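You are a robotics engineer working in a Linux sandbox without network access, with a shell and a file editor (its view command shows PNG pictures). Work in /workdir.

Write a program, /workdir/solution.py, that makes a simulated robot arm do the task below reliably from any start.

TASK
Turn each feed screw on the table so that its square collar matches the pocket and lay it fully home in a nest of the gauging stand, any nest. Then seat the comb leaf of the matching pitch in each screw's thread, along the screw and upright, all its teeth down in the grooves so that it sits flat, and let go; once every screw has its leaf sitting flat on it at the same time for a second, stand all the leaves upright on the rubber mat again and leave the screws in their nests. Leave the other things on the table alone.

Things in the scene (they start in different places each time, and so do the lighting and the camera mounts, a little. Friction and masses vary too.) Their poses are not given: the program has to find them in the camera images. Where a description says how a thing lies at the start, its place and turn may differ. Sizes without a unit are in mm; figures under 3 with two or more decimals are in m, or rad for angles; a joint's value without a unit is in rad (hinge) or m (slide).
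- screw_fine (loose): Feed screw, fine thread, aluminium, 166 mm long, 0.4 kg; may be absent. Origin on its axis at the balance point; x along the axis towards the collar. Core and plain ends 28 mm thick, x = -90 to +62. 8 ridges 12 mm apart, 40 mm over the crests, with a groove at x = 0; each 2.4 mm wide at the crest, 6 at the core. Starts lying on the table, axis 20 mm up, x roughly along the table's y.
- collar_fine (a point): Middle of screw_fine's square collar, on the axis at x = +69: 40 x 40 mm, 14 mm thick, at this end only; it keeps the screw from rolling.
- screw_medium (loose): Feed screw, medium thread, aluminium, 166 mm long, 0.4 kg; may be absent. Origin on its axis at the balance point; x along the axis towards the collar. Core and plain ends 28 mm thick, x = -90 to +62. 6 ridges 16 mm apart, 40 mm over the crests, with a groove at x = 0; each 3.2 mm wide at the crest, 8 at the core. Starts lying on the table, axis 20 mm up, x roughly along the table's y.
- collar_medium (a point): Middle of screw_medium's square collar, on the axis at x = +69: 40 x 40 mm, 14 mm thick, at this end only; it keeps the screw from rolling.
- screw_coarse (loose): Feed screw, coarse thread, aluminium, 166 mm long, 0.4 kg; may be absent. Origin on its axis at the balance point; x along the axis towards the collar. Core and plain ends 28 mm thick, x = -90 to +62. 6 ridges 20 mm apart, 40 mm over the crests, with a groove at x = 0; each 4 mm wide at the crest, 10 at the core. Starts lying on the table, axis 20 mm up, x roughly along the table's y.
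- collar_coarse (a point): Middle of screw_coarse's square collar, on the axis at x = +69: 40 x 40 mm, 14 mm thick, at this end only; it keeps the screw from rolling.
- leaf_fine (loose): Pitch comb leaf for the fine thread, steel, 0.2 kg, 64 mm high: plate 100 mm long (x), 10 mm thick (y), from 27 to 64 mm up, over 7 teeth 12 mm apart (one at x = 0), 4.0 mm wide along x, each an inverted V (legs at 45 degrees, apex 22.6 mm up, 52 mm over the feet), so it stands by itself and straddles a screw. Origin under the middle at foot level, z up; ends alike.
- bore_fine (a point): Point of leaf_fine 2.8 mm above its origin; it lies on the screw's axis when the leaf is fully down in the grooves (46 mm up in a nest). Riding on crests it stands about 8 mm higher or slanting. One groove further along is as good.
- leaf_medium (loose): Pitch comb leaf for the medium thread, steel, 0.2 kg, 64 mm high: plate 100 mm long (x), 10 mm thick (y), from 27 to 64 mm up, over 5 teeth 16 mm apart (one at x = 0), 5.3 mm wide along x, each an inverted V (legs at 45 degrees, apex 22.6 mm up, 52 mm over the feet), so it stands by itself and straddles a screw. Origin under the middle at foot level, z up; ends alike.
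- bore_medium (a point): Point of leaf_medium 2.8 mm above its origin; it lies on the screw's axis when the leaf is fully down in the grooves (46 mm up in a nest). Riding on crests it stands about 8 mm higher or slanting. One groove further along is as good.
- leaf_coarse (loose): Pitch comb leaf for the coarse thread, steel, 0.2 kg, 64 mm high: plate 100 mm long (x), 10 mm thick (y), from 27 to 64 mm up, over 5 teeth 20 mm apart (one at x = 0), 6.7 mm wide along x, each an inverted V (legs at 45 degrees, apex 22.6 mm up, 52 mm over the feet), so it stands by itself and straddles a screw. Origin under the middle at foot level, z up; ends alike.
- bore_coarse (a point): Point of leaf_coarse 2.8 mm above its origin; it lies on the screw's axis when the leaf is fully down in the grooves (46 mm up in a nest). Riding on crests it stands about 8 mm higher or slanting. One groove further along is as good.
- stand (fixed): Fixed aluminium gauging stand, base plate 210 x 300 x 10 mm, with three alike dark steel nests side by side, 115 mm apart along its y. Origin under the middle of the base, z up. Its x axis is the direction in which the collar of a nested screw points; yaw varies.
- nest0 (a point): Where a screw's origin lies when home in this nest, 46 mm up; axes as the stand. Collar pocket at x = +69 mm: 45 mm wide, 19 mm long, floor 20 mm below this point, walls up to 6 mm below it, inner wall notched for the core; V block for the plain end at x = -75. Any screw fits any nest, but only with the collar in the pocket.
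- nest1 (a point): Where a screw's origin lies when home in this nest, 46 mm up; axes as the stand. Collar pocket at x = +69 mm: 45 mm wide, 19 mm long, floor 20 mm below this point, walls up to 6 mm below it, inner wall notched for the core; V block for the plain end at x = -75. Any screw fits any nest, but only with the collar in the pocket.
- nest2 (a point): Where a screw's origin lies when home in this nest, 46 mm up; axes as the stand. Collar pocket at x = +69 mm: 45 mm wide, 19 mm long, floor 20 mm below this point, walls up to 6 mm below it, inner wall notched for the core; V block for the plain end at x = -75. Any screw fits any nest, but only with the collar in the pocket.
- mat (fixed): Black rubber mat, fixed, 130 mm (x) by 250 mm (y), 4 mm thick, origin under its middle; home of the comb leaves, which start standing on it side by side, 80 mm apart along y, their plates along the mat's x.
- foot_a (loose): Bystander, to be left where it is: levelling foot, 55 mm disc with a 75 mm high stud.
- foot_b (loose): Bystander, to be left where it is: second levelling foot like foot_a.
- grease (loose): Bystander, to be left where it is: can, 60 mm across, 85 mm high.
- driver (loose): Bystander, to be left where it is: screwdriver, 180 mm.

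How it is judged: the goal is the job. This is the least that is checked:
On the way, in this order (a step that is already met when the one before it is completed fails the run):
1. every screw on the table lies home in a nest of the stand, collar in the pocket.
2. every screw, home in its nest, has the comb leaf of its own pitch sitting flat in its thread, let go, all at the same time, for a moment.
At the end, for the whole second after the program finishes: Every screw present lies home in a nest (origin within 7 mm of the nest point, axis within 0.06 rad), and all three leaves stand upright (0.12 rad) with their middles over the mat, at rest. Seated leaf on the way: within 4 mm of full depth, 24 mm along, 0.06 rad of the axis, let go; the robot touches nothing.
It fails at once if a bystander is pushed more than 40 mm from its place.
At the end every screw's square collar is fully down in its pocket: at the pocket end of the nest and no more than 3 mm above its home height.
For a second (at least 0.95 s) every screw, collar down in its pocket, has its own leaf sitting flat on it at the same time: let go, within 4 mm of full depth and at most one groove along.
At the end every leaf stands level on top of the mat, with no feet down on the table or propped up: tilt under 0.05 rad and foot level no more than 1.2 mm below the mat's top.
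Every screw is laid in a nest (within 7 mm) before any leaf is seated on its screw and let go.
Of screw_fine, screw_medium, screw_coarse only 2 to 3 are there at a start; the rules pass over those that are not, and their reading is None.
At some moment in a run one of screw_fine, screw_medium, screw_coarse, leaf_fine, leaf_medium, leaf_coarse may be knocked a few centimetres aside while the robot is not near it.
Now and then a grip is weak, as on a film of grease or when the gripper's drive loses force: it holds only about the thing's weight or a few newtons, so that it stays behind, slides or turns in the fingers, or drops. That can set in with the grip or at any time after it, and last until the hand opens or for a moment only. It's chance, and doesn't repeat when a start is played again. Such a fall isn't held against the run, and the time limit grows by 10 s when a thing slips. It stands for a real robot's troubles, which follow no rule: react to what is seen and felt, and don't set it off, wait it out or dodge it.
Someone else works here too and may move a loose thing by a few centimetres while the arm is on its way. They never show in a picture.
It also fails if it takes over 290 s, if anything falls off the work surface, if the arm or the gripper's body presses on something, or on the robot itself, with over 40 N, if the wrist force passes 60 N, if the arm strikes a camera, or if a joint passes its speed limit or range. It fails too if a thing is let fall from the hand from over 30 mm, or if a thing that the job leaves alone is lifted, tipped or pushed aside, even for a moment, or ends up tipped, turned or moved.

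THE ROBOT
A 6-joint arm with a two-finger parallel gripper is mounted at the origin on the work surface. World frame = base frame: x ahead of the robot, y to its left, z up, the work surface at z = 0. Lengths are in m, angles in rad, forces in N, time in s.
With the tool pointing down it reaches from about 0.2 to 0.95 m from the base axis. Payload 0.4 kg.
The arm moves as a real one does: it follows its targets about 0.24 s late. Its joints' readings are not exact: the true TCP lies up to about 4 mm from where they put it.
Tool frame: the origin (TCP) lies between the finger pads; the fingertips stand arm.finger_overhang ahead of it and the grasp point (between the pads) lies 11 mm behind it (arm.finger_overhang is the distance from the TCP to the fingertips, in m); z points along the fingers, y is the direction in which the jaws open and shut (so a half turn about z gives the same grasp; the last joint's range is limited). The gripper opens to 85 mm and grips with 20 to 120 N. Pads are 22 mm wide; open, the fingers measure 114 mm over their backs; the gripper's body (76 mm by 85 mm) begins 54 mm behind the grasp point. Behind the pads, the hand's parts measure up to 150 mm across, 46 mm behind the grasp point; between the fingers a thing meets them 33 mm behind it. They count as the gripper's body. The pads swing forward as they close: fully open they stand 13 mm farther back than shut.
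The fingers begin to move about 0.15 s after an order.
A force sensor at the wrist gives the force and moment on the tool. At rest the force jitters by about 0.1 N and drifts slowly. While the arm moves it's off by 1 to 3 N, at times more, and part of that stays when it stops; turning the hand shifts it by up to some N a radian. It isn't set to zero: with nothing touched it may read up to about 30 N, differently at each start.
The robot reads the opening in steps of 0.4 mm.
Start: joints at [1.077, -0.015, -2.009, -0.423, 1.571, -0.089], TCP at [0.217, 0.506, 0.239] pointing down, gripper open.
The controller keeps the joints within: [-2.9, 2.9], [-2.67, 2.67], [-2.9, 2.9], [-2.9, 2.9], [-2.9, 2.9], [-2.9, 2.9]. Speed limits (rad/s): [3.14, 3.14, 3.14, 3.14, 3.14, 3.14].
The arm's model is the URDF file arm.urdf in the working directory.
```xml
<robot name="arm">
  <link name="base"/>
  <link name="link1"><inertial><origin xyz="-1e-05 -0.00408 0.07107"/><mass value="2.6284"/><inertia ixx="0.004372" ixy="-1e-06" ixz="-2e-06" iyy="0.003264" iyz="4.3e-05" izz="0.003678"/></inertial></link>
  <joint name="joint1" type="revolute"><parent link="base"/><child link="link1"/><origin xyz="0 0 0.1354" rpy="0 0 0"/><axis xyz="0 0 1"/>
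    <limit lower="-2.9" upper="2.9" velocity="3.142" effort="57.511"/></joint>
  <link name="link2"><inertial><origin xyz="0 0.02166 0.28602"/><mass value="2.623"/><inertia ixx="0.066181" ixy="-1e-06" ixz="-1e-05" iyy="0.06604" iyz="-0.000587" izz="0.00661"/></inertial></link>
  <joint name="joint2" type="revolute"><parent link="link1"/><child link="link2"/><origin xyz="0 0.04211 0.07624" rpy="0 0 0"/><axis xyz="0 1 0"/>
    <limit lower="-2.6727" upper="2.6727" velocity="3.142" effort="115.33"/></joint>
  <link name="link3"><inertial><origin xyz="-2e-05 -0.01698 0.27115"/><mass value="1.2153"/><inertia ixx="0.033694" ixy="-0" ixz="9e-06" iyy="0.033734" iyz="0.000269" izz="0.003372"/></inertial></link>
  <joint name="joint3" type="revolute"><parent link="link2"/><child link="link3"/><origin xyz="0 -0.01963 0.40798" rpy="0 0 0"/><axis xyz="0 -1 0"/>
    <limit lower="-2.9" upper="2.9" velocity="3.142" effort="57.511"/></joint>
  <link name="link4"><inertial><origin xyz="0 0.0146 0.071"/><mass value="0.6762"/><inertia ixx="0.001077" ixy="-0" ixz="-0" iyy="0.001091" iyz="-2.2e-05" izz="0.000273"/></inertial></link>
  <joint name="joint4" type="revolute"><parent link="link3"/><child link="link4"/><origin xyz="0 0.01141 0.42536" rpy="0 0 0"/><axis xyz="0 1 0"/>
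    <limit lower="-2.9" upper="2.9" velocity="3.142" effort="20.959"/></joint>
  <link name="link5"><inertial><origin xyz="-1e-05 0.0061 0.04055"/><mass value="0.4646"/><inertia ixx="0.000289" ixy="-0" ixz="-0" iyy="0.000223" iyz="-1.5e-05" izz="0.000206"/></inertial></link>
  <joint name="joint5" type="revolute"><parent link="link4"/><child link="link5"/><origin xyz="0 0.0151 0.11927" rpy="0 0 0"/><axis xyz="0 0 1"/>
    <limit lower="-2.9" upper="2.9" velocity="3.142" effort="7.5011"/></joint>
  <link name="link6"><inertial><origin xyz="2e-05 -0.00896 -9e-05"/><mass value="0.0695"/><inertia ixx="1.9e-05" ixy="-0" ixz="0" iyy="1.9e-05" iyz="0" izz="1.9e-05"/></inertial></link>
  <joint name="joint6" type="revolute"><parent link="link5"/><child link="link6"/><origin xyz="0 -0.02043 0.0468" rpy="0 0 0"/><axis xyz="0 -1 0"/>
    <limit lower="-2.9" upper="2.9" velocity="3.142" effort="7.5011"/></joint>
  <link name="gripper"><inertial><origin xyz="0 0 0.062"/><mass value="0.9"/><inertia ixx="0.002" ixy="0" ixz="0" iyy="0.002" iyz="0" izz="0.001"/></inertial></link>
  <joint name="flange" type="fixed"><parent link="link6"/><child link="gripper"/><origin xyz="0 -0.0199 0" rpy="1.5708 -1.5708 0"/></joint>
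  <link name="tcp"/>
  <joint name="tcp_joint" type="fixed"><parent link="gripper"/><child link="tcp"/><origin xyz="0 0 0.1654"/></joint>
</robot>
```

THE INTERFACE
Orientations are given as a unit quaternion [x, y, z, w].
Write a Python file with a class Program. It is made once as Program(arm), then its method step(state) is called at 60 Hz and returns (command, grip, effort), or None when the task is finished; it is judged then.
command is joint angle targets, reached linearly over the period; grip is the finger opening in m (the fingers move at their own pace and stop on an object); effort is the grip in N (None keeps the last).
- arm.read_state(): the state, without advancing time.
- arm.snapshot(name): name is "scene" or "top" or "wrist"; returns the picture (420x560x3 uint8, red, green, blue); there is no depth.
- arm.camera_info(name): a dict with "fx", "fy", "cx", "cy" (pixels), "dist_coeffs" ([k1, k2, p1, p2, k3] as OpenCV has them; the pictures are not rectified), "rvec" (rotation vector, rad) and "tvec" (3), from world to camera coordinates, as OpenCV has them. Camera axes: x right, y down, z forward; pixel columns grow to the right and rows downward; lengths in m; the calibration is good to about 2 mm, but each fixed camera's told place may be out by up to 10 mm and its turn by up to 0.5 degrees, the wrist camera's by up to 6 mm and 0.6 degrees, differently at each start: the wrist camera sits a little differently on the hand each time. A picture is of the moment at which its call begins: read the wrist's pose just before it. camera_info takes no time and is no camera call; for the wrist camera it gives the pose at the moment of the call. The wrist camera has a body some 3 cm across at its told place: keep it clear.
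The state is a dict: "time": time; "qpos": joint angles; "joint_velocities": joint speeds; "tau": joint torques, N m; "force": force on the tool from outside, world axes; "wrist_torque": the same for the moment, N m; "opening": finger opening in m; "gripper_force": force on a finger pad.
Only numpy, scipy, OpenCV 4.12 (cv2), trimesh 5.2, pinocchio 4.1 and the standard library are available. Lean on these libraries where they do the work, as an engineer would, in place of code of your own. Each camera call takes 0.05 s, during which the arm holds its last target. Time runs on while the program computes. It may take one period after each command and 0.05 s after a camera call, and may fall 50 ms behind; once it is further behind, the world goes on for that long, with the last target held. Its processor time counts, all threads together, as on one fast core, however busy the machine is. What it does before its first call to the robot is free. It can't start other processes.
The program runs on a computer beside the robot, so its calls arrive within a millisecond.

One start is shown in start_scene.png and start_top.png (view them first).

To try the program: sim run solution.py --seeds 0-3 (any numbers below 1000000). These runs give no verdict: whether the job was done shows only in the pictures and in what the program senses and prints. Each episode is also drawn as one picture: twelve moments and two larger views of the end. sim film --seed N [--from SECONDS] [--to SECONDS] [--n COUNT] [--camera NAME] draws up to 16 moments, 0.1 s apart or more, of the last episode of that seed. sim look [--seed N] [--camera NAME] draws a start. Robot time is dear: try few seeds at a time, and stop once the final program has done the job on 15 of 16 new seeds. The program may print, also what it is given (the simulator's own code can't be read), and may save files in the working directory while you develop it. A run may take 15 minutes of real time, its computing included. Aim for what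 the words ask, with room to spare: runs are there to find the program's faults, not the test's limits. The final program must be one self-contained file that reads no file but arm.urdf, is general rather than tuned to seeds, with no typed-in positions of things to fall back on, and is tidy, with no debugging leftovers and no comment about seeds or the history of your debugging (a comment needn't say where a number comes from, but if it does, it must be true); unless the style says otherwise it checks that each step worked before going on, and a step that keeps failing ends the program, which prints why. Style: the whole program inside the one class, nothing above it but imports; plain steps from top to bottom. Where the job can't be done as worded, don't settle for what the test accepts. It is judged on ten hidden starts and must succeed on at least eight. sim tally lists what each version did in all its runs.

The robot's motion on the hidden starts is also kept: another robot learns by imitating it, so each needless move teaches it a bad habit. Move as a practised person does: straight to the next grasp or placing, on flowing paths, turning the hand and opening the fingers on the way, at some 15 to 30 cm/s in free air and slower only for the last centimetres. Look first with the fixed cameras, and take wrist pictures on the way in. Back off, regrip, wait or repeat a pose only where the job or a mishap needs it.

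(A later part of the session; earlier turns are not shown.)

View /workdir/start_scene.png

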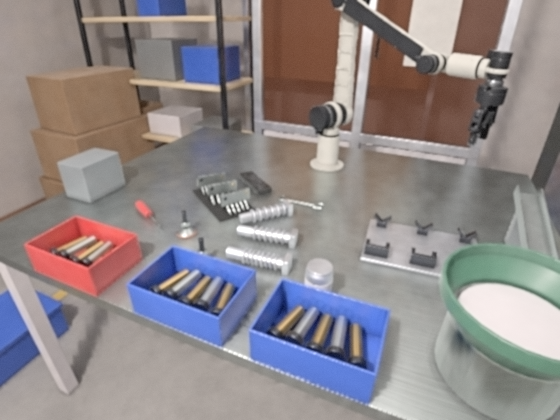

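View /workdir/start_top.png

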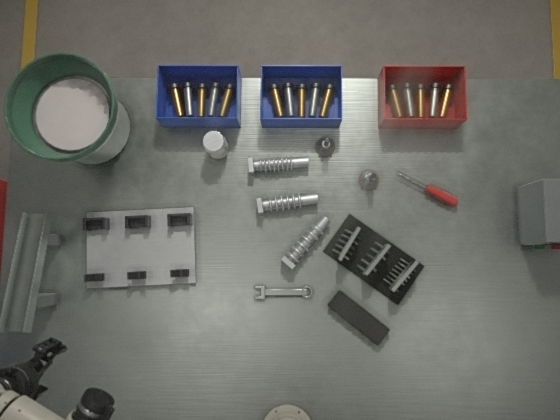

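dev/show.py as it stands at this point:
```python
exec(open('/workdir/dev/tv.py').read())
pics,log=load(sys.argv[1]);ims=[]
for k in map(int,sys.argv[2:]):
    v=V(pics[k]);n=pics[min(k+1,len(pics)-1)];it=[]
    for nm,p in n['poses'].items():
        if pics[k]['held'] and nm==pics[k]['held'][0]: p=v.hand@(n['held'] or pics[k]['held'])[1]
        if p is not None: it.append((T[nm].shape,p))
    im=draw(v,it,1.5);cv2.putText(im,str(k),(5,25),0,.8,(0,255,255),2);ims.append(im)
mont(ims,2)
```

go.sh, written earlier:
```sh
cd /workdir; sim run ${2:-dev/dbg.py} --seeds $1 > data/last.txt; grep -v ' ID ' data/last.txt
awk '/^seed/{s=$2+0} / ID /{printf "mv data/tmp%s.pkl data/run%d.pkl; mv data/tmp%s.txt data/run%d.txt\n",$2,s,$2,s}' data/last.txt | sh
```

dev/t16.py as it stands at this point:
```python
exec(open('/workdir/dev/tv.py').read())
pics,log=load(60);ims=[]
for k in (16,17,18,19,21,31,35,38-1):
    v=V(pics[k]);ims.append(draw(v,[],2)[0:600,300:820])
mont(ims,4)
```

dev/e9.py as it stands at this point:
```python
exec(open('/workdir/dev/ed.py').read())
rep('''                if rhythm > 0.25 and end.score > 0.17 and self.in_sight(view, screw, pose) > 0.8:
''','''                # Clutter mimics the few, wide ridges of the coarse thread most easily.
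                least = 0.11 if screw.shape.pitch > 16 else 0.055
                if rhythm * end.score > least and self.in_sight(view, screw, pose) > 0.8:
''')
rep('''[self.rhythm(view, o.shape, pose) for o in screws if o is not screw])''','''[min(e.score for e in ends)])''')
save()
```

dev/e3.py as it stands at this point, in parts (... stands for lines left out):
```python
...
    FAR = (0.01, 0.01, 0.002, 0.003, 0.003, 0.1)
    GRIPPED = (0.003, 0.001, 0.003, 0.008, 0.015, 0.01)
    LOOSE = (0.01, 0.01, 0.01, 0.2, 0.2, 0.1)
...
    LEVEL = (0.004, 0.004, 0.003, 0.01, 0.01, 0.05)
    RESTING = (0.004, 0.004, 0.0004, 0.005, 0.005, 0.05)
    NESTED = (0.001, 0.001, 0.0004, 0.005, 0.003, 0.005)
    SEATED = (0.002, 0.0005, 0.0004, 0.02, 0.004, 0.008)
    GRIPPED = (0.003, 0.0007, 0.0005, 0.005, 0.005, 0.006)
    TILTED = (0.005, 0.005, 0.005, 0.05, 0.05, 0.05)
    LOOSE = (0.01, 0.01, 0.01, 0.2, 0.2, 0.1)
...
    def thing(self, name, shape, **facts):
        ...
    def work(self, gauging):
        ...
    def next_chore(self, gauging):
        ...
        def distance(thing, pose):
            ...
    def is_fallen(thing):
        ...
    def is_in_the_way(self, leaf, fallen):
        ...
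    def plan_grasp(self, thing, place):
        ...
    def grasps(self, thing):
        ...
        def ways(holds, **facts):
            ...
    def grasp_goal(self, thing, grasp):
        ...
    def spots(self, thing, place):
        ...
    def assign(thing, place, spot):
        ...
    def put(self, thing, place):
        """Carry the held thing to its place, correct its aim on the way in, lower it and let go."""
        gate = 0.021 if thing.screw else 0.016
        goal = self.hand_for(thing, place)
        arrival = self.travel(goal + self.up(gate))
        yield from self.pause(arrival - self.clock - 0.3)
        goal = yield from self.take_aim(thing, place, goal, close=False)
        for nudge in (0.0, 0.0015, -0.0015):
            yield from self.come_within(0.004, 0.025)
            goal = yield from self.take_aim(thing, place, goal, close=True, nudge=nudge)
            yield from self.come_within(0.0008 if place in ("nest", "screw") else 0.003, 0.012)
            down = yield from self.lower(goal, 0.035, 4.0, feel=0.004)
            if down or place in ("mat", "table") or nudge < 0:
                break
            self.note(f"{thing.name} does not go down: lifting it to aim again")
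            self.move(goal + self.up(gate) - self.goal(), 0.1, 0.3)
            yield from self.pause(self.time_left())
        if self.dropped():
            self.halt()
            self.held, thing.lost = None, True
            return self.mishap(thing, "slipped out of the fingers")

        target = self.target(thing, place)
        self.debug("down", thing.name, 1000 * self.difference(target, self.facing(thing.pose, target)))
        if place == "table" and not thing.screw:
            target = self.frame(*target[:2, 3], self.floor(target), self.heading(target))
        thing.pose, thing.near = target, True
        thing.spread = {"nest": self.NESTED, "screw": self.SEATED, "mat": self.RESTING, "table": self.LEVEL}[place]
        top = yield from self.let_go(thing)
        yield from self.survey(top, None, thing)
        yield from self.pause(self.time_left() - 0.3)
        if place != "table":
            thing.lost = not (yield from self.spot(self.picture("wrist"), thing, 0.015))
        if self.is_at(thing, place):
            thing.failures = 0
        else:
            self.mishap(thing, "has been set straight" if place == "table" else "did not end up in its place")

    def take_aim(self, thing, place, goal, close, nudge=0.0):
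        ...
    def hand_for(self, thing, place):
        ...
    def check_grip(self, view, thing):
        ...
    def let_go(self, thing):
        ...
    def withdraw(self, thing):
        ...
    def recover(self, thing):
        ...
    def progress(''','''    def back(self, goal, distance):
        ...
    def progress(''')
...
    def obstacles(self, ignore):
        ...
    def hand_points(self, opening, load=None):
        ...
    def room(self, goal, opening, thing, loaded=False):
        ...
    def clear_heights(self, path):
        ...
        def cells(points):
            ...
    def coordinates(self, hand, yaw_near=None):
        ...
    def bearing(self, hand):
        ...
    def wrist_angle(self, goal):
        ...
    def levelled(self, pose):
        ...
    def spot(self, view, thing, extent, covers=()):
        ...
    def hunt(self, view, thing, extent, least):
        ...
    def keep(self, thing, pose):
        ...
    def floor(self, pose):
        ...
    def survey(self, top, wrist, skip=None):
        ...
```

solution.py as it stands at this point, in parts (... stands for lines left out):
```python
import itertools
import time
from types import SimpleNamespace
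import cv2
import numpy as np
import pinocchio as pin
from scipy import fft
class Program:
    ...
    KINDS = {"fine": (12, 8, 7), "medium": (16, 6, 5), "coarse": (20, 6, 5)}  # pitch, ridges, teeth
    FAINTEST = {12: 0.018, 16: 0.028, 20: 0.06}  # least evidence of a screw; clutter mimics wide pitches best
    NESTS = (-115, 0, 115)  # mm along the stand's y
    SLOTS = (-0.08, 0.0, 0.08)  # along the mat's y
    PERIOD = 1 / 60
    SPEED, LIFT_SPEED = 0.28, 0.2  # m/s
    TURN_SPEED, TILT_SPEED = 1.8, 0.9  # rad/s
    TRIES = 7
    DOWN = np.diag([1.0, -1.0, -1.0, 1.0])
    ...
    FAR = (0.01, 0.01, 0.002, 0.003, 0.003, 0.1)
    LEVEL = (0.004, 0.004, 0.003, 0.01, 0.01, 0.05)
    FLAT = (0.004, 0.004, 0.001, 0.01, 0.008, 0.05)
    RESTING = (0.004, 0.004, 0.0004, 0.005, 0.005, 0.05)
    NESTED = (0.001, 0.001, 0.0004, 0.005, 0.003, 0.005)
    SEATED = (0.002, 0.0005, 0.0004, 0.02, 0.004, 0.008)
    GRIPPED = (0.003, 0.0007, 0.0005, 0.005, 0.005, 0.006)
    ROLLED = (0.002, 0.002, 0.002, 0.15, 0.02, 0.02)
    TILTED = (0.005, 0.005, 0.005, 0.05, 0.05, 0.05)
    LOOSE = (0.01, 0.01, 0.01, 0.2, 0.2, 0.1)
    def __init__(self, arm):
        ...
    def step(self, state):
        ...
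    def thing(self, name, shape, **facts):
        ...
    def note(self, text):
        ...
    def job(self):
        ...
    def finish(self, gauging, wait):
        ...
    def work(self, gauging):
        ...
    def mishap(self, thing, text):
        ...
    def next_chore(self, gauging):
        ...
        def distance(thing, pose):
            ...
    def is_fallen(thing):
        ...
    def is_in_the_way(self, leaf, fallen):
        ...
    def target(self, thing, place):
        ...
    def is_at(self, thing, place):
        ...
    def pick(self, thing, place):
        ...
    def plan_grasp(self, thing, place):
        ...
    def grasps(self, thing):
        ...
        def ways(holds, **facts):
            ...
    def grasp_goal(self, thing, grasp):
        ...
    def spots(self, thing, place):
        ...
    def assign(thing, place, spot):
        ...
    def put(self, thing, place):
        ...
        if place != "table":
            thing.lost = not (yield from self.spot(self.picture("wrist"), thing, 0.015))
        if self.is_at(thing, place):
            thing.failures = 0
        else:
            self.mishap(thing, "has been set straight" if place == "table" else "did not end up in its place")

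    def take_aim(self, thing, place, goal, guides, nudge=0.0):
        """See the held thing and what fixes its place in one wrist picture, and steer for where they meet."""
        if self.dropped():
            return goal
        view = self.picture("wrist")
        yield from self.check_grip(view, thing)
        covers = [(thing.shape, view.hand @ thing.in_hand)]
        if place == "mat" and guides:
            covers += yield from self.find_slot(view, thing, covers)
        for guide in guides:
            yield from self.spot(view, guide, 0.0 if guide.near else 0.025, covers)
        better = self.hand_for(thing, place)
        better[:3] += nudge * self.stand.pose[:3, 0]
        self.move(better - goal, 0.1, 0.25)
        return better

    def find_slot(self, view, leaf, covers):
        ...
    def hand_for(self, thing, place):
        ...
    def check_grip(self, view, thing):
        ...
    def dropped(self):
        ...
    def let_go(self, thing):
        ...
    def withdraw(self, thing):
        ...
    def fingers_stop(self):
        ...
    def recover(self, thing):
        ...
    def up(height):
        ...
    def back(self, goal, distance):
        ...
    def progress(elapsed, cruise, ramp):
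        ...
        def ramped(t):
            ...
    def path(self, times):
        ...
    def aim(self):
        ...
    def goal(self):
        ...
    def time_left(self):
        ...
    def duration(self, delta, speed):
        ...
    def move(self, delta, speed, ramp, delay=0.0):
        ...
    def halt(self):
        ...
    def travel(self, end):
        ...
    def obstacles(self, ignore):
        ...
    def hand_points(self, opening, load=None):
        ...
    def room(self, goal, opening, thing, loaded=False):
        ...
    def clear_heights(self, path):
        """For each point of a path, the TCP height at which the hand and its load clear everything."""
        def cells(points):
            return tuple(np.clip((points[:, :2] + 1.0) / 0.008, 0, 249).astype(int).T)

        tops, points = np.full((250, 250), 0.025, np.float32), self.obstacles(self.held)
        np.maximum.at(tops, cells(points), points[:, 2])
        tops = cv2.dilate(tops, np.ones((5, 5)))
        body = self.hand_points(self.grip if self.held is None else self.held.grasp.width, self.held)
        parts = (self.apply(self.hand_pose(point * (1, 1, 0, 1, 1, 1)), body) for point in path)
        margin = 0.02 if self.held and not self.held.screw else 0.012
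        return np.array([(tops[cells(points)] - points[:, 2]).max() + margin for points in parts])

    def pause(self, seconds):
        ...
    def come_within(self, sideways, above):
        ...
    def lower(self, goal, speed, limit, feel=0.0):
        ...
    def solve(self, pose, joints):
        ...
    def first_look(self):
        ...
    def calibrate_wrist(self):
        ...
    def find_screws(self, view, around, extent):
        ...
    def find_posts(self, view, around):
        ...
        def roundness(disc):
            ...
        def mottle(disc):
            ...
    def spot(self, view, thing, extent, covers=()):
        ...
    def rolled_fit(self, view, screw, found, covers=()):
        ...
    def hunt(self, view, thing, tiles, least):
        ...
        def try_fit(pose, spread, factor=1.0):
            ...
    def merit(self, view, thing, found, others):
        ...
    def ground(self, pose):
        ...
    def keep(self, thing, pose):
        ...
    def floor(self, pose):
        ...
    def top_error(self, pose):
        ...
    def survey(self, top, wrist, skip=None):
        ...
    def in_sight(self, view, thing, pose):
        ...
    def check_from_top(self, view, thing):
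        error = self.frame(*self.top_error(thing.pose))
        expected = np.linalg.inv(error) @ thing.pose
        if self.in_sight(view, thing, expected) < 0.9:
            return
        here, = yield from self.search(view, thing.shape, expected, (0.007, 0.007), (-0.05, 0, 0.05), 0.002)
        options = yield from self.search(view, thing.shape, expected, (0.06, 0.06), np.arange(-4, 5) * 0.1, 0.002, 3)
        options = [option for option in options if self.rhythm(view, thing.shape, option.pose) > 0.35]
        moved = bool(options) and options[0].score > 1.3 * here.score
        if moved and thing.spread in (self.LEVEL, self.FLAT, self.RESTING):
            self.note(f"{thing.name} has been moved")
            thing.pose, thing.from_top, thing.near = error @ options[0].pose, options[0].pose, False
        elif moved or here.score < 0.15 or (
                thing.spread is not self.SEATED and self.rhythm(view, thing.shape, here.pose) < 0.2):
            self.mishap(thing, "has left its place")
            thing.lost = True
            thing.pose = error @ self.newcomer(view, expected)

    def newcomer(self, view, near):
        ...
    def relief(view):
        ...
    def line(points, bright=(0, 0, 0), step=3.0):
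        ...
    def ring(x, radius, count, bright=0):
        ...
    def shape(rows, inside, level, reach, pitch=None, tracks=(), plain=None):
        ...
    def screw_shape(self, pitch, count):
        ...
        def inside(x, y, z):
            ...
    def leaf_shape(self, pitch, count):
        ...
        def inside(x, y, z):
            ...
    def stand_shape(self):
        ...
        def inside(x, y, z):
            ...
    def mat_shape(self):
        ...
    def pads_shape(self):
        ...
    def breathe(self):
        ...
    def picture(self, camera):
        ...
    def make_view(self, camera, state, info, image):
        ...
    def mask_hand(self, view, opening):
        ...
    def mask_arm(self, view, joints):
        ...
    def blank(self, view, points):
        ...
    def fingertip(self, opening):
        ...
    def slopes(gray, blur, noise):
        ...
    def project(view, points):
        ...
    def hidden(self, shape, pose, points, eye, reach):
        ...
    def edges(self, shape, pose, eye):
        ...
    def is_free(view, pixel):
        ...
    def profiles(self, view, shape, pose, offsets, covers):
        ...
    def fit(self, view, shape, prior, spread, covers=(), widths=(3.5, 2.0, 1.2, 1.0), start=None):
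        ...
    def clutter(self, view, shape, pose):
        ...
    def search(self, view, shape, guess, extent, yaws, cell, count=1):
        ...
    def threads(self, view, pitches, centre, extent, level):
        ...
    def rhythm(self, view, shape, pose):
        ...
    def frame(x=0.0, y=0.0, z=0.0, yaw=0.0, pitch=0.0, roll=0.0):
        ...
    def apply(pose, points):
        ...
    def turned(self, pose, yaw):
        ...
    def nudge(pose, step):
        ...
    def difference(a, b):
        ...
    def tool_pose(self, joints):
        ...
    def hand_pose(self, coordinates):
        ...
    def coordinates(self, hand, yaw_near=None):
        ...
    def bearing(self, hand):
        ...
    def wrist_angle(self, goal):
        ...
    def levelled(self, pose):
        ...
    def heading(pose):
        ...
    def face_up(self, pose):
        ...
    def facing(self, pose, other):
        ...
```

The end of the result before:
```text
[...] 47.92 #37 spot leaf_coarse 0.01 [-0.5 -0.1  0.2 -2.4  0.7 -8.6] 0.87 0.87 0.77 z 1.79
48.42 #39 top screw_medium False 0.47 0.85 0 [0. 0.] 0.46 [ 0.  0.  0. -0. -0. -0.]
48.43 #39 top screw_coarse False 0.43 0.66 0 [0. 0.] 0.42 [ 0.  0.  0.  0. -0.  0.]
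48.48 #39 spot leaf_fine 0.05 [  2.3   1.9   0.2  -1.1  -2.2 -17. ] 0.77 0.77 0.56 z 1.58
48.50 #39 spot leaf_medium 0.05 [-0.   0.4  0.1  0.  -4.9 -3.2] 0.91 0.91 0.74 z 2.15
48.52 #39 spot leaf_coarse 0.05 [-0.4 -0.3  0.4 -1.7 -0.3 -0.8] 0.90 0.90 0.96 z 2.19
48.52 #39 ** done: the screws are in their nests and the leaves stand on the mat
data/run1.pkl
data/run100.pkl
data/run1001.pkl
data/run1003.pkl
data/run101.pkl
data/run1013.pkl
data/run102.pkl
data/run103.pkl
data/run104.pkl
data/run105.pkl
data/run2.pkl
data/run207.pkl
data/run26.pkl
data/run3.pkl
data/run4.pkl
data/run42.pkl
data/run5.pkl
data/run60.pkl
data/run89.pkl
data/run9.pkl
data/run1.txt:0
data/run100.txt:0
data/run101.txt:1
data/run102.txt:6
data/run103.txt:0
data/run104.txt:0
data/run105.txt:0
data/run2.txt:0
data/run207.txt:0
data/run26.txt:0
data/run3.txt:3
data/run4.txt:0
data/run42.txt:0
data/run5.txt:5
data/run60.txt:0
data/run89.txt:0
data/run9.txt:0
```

```bash
cd /workdir && cat > dev/t22.py <<'E'
exec(open('/workdir/dev/tv.py').read())
import re
for seed,name in ((3,'leaf_coarse'),(5,None),(102,'leaf_fine')):
    pics,log=load(seed)
    for line in open('data/run%d.txt'%seed):
        w=line.split()
        if w[2]=='hunted':
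            k=int(w[1][1:]);c=np.array(re.search(r'\[(.*?)\]',line).group(1).split(),float)/1000;pose=P.frame(*c);v=V(pics[k])
            print(seed,k,'hunted',(c*1000).round(),line.split(']')[1][:16],[round(P.rhythm(v,l.shape,pose),2) for l in P.leaves])
        elif w[2]=='spot' and w[3][:4]=='leaf':
            k=int(w[1][1:]);p=pics[k]['poses'][w[3]]
            if p[2,2]<.6:
                v=V(pics[k]);f=run(P.fit(v,T[w[3]].shape,p,P.TILTED));print(seed,k,'  spot',w[3],round(f.score,2),[round(P.rhythm(v,l.shape,f.pose),2) for l in P.leaves])
E
python3 dev/t22.py; ls dev
```

```text
3 4 hunted [  525.     8.    19. -1556.    -6.    -2.]  0.53 0.86 0.53  [np.float64(0.03), np.float64(0.06), np.float64(0.51)]
3 5 hunted [  525.     8.    20. -1558.    -2.    -0.]  0.74 1.00 0.74  [np.float64(0.05), np.float64(0.03), np.float64(0.65)]
3 42 hunted [ 524.  545.   25. 3443.   -8. 1912.]  0.52 1.00 0.52  [np.float64(0.09), np.float64(0.06), np.float64(0.55)]
3 43   spot leaf_coarse 0.66 [np.float64(0.09), np.float64(0.07), np.float64(0.43)]
3 44   spot leaf_coarse 0.52 [np.float64(0.07), np.float64(0.12), np.float64(0.39)]
5 45 hunted [ 475.  304.   48. 1461.   75. 1222.]  0.43 0.85 0.39  [np.float64(0.12), np.float64(0.13), np.float64(0.13)]
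5 46 hunted [458. 391.  42. -85.  -0.  17.]  0.59 1.00 1.06  [np.float64(0.84), np.float64(0.02), np.float64(0.03)]
5 54 hunted [ 443.  249.   33.   -8.   -6. 1916.]  0.60 1.00 0.60  [np.float64(0.22), np.float64(0.08), np.float64(0.27)]
5 55   spot leaf_coarse 0.7 [np.float64(0.05), np.float64(0.09), np.float64(0.47)]
5 56   spot leaf_coarse 0.39 [np.float64(0.08), np.float64(0.08), np.float64(0.52)]
5 57 hunted [422. 224.  22. 125. 123. 782.]  0.47 0.87 0.41  [np.float64(0.12), np.float64(0.15), np.float64(0.24)]
5 58 hunted [ 444.  250.   36.   -1.  -16. 1921.]  0.65 1.00 0.65  [np.float64(0.23), np.float64(0.08), np.float64(0.13)]
5 59   spot leaf_coarse 0.59 [np.float64(0.05), np.float64(0.1), np.float64(0.41)]
5 60   spot leaf_coarse 0.46 [np.float64(0.03), np.float64(0.07), np.float64(0.63)]
102 14 hunted [ 598. -331.   31. 2717.   -2. 1978.]  0.89 1.00 0.79  [np.float64(0.78), np.float64(0.03), np.float64(0.05)]
102 15   spot leaf_fine 0.89 [np.float64(0.42), np.float64(0.05), np.float64(0.09)]
102 16   spot leaf_fine 0.62 [np.float64(0.21), np.float64(0.08), np.float64(0.09)]
102 17 hunted [ 614. -301.   36. 2641.  -84. 1198.]  0.44 1.00 0.39  [np.float64(0.08), np.float64(0.07), np.float64(0.17)]
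102 18 hunted [ 598. -329.   32. 2726.    6. 1917.]  0.48 1.00 0.48  [np.float64(0.33), np.float64(0.08), np.float64(0.14)]
102 19   spot leaf_fine 0.91 [np.float64(0.38), np.float64(0.03), np.float64(0.05)]
102 20   spot leaf_fine 0.68 [np.float64(0.28), np.float64(0.09), np.float64(0.07)]
102 21 hunted [ 615. -346.   26. 1091.  -82. 1785.]  0.38 1.00 0.34  [np.float64(0.1), np.float64(0.09), np.float64(0.21)]
102 22 hunted [  603.  -322.    30. -3303.    19.  1923.]  0.53 1.00 0.53  [np.float64(0.28), np.float64(0.08), np.float64(0.13)]
102 23   spot leaf_fine 0.68 [np.float64(0.33), np.float64(0.06), np.float64(0.11)]
102 24   spot leaf_fine 0.81 [np.float64(0.15), np.float64(0.13), np.float64(0.13)]
102 33 hunted [474.   4.  -1.  43.  -9.  12.]  0.64 1.00 0.64  [np.float64(0.63), np.float64(0.02), np.float64(0.03)]
a.py
b.py
c.py
cap.py
d.py
dbg.py
e1.py
e10.py
e11.py
e12.py
e13.py
e2.py
e3.py
e4.py
e5.py
e6.py
e7.py
e8.py
e9.py
ed.py
ends.py
full.py
go.sh
head.py
lg.py
mont.py
probe.py
show.py
strip.py
t1.py
t10.py
t11.py
t12.py
t13.py
t14.py
t15.py
t16.py
t17.py
t18.py
t19.py
t2.py
t20.py
t21.py
t22.py
t3.py
t4.py
t5.py
t6.py
t7.py
t8.py
t9.py
tv.py
vision.py
vp.py
```

```bash
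cd /workdir && cat > dev/e14.py <<'E'
exec(open('/workdir/dev/ed.py').read())
rep('''        margin = 0.02 if self.held and not self.held.screw else 0.012
''','''        # A load needs room to slide down in a weak grip.
        margin = 0.012 if self.held is None else 0.022 if self.held.screw else 0.036
''')
rep('''        if moved and thing.spread in (self.LEVEL, self.FLAT, self.RESTING):''','''        plain = moved and options[0].score > (0.17 if thing.screw else 0.35)
        if plain and thing.spread in (self.LEVEL, self.FLAT, self.RESTING):''')
rep('''        self.debug("down"''','''        if place == "mat" and thing.pose[2, 3] > target[2, 3] + 0.008:
            return (yield from self.set_aside(thing))
        self.debug("down"''')
rep('''    def take_aim(self''','''    def set_aside(self, leaf):
        """Stand the held leaf on the table, because it came down on something on the mat."""
        self.mishap(leaf, "meets something on the mat")
        self.move(self.up(0.05), self.LIFT_SPEED, 0.35)
        yield from self.pause(self.time_left())
        yield from self.survey(self.picture("top"), self.picture("wrist"), leaf)
        x, y = min(self.bare, key=lambda xy: np.linalg.norm(xy - leaf.pose[:2, 3]))
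        leaf.rest = self.frame(x, y, self.floor(self.frame(x, y)), self.heading(leaf.pose))
        yield from self.put(leaf, "table")

    def take_aim(self''')
save()
E
python3 dev/e14.py; cat > dev/topple.py <<'E'
import importlib.util, numpy as np
spec=importlib.util.spec_from_file_location('dbg','/workdir/dev/dbg.py');d=importlib.util.module_from_spec(spec);spec.loader.exec_module(d)
class Program(d.Program):
    """nest the screws, sweep leaves over with a shut hand, then let the program put things right"""
    def job(s):
        s.joints=np.array(s.state["qpos"],float);s.base=s.coordinates(s.hand)
        yield from s.first_look()
        while (c:=s.next_chore(True))[0].screw:
            if c[0].lost: yield from s.recover(c[0])
            elif (yield from s.pick(*c)): yield from s.put(*c)
        sign=1 if len(s.screws)==2 else -1
        yaw=s.heading(s.mat.pose);yaw=min((yaw,yaw+np.pi,yaw-np.pi),key=abs)
        at=lambda y,z:np.r_[s.apply(s.mat.pose,np.array([0,sign*y,z])),yaw,0,0]
        s.grip=0;s.travel(at(-.04,.12));yield from s.pause(s.time_left()+.3)
        yield from s.spot(s.picture('wrist'),s.mat,.03)
        s.move(at(-.04,.064)-s.goal(),.1,.3);yield from s.pause(s.time_left())
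        s.move(at(.045 if sign>0 else .075,.06)-s.goal(),.2,.2);yield from s.pause(s.time_left()+.1)
        s.move(at(.0,.11)-s.goal(),.2,.3);s.grip=.032;yield from s.pause(s.time_left()+.6)
        s.note('toppled')
        yield from s.survey(s.picture("top"), s.picture("wrist"))
        yield from s.finish(False,.1)
        s.note('done')
E
sh dev/go.sh 204,207 dev/topple.py; for s in 204 207; do echo; sed -n '/toppled/,$p' data/run$s.txt | grep -v ' hunt \| top ' | cut -c1-170; done
```

```text
seed 204: ran (68.42 s, 1.85 s of it while the program computed)
  peaks (forces smoothed over 0.04 s; joint_speed as a share of its limit): {'wrist_N': 56.57, 'joint_speed': 0.45}; upsets: ['screw_fine knocked at 24.6 s']
  printed:
    0.8 s: found screw_fine, screw_coarse, screw_medium
    5.3 s: screw_fine slipped out of the fingers
    34.2 s: toppled
    36.5 s: leaf_coarse is hemmed in: the hand met something
    43.1 s: leaf_coarse is not square between the fingers
    52.6 s: leaf_coarse meets something on the mat
    53.4 s: leaf_fine has left its place
    57.2 s: leaf_coarse has been set straight
    64.5 s: leaf_coarse has been moved
    65.2 s: leaf_coarse has been moved
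    67.0 s: leaf_coarse is hemmed in: the hand met something
    Stopped: leaf_coarse could not be brought to its place in 7 tries
seed 207: ran (40.51 s, 1.16 s of it while the program computed)
  peaks (forces smoothed over 0.04 s; joint_speed as a share of its limit): {'wrist_N': 13.41, 'joint_speed': 0.72}; upsets: ['screw_medium was moved 16 mm at 3.1 s']
  printed:
    0.8 s: found screw_medium, screw_coarse
    8.7 s: screw_medium has been moved
    22.0 s: toppled
    22.2 s: leaf_medium has left its place
    31.6 s: leaf_medium has been set straight
    39.1 s: done
seed 204 drawn, picture: /workdir/pics/film_151_204.png
seed 207 drawn, picture: /workdir/pics/film_151_207.png
2 run

34.25 #23 ** toppled
34.45 #25 spot leaf_fine 0.05 [-10.3  -9.2  -0.1  -1.5  -1.1  21. ] 0.54 0.40 0.90 z 2.54
34.47 #25 spot leaf_medium 0.05 [-0.6  1.9 -0.   2.3 -3.1 10.9] 0.83 0.83 0.81 z 2.94
34.52 #25 spot leaf_coarse 0.05 [ -7.8 -42.9   0.   -2.2  -5.  -31.3] 0.42 0.00 0.84 z 2.81
34.52 #25 plan leaf_coarse mat 0.11 [ 469.9 -230.6   44.8 -629.3    0.     0. ] 9.62
35.03 #26 spot leaf_coarse 0.06 [  6.1   1.    0.   -0.9  -2.4 -76.5] 0.38 0.37 0.79 z 2.86
35.27 #27 spot leaf_coarse 0.02 [-10.7  -1.7   0.2  -0.3   6.5 100.2] 0.47 0.21 0.97 z 2.98
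36.45 #27 ** leaf_coarse is hemmed in: the hand met something
37.83 #28 hunted [ 471.7 -207.1   33.4  977.1  -30.9 1683.5] 0.66 0.85 0.58 (0.01, 0.01, 0.01, 0.2, 0.2, 0.1)
37.83 #28 plan leaf_coarse table 10.10 [ 482.3 -214.8   48.7 -573.2  583.2   37.1] 2.36
39.80 #29 spot leaf_coarse 0.06 [   3.3    6.4    6.   195.8   16.5 -125.4] 0.52 0.31 1.00 z 39.20
40.28 #30 spot leaf_coarse 0.02 [ -1.8   8.3   4.5 207.1   9.   41.7] 0.48 0.48 1.00 z 45.81
43.07 #31 ** leaf_coarse is not square between the fingers
45.98 #32 hunted [ 477.6 -211.9    3.7 2591.5  -18.6   -1.5] 0.64 0.89 0.64 (0.004, 0.004, 0.001, 0.01, 0.008, 0.05)
45.98 #32 plan leaf_coarse mat 7.64 [ 477.6 -211.9   45.7 -550.1    0.     0. ] 0.52
46.43 #33 spot leaf_coarse 0.06 [  0.6   0.1   0.5   1.  -16.8   2.7] 0.67 0.67 1.00 z 4.24
46.82 #34 spot leaf_coarse 0.02 [ -4.4   0.   -0.   -0.5 -15.9  -1.7] 0.62 0.61 0.98 z 4.08
49.42 #35 grip leaf_coarse [ 4.1 -0.2  0.1  0.2 -4.2  0.5] 0.24 0.46
49.70 #35 slid? [ -2.9  -0.2 -17.5  -1.4 134.7   0.4] 0.38 0.23
49.90 #35 spot leaf_fine 0.05 [-4.3  2.7  0.   2.7  0.  46. ] 0.05 0.05 0.90 z 2.53
49.93 #35 spot mat 0.00 [-0.   0.5 -1.  -2.7 -0.3  1.7] 0.96 0.96 0.72 z -2.22
52.62 #35 ** leaf_coarse meets something on the mat
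53.43 #37 spot leaf_fine 0.05 [-3.   1.9  0.  -0.1 -2.1  5.9] 0.35 0.35 0.92 z 2.53
53.43 #37 ** leaf_fine has left its place
53.47 #37 spot leaf_medium 0.05 [ 0.2  0.1 -0.   1.   0.6  0.6] 0.77 0.77 0.77 z 2.91
54.48 #38 grip leaf_coarse [-2.6 -0.4  0.1 -0.2 -3.3 -1.6] 0.20 0.51
54.75 #38 slid? [  12.    -0.2  -15.6   -4.  -177.2   -0.9] 0.35 0.19
56.68 #38 down leaf_coarse [-13.5   0.1  26.3  -2.3  37.   -0.5]
57.17 #39 ** leaf_coarse has been set straight
59.38 #40 hunted [ 471.9 -199.    36.4  984.7 -140.6 1543.8] 0.50 1.00 0.44 (0.01, 0.01, 0.01, 0.2, 0.2, 0.1)
62.75 #41 hunted [ 580.1  -57.4   -1.7 2429.5    1.6   -0.2] 0.50 0.68 0.49 (0.004, 0.004, 0.001, 0.01, 0.008, 0.05)
62.75 #41 plan leaf_coarse mat 6.05 [ 553.5  -62.7   40.3 -594.5    0.     0. ] 2.13
63.63 #42 spot leaf_coarse 0.06 [  4.6 -13.5  -0.1  -0.7   0.3 -34.6] 0.57 0.23 1.00 z -1.79
64.47 #43 spot leaf_coarse 0.02 [-15.8   7.9  -0.2   2.6  -4.8  75.1] 0.38 0.15 0.99 z -1.94
64.47 #43 ** leaf_coarse has been moved
64.47 #43 plan leaf_coarse mat 7.09 [ 565.4  -64.6   40.1 -554.     0.     0. ] 1.06
65.05 #44 spot leaf_coarse 0.06 [ 1.4  0.1  0.3  1.8  6.8 -2.6] 0.41 0.41 0.97 z -1.63
65.25 #45 spot leaf_coarse 0.02 [16.7 -0.9  0.8 -6.9 -8.3 -7.1] 0.51 0.39 0.90 z -0.91
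65.25 #45 ** leaf_coarse has been moved
65.25 #45 plan leaf_coarse mat 6.38 [ 550.5  -54.3   41.1 -563.6    0.     0. ] 1.69
65.73 #46 spot leaf_coarse 0.06 [ 0.6 -0.6  0.7  1.9 -5.5 -6.7] 0.39 0.37 0.85 z -0.21
65.93 #47 spot leaf_coarse 0.02 [ -7.3  -0.5   1.1 -12.5  -7.6   3.3] 0.48 0.37 0.96 z 0.81
67.02 #47 ** leaf_coarse is hemmed in: the hand met something

22.02 #14 ** toppled
22.17 #16 spot leaf_fine 0.05 [  0.9   4.5  -0.   -1.   -1.1 -41.8] 0.50 0.15 0.72 z 2.43
22.20 #16 spot leaf_medium 0.05 [  1.1  -1.7   0.   -0.   -0.2 -11.4] -0.02 -0.02 0.97 z 2.60
22.20 #16 ** leaf_medium has left its place
22.22 #16 spot leaf_coarse 0.05 [ 0.8 -0.8  0.  -0.2 -1.3  4. ] 0.87 0.87 0.67 z 2.76
23.25 #17 hunted [ 576.2 -391.    28.6 -611.7    2.6 1540.1] 0.80 0.76 0.72 (0.005, 0.005, 0.005, 0.05, 0.05, 0.05)
23.25 #17 plan leaf_medium table 5.84 [ 571.4 -398.    37.1  958.3 -290.1    2.7] 22.13
25.18 #18 spot leaf_medium 0.06 [-0.4 -0.2 -0.4 18.3  0.8 -1.9] 0.93 0.93 0.97 z 28.43
25.60 #19 spot leaf_medium 0.02 [-0.1  0.2 -0.  -6.3  0.9  5.5] 0.94 0.94 1.00 z 28.60
29.63 #20 grip leaf_medium [ 0.   1.   0.1 -2.2  1.9 -2.8] 0.52 0.60
31.12 #20 down leaf_medium [-0.   0.5  0.3 -0.8 -0.5  1.6]
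31.57 #21 ** leaf_medium has been set straight
31.57 #21 plan leaf_medium mat 1.81 [ 619.6 -137.6   41.3 -785.4    0.     0. ] 77.13
33.20 #22 spot leaf_medium 0.06 [ 0.2  5.4 -0.7 -1.3 -1.9 -3.2] 0.65 0.26 0.96 z -1.41
33.48 #23 spot leaf_medium 0.02 [ 0.3  0.1 -0.2  5.  -1.7 -2.5] 0.67 0.67 0.97 z -1.57
36.27 #24 grip leaf_medium [-0.4 -0.1 -0.2  2.3 -2.8 -0.7] 0.70 0.47
36.55 #24 spot leaf_coarse 0.05 [-0.3  0.3 -0.  -1.2 -0.4 -6.2] 0.56 0.56 0.83 z 2.75
36.57 #24 spot mat 0.00 [-0.2 -0.  -0.6  1.1  2.4 -0.5] 1.12 1.12 0.80 z -2.05
37.98 #24 down leaf_medium [-0.4  0.1  0.5  1.3 -4.1 -0.1]
38.55 #26 spot leaf_medium 0.01 [-0.6 -0.  -0.  -1.9  0.9 -8.3] 0.90 0.90 0.76 z 1.91
39.08 #28 spot leaf_fine 0.05 [ 0.7  0.7 -0.1  1.9  0.6  1.9] 0.84 0.84 0.66 z 2.33
39.10 #28 spot leaf_medium 0.05 [-0.4 -0.2  0.2 -0.9 -1.3  0.9] 0.93 0.93 0.97 z 2.15
39.13 #28 spot leaf_coarse 0.05 [ 0.5 -0.3  0.1  0.4 -0.9 12. ] 0.84 0.84 0.62 z 2.80
39.13 #28 ** done
```

```bash
cd /workdir && python3 dev/show.py 204 25 27 28 30 32 35
```

View /workdir/pics/a.png

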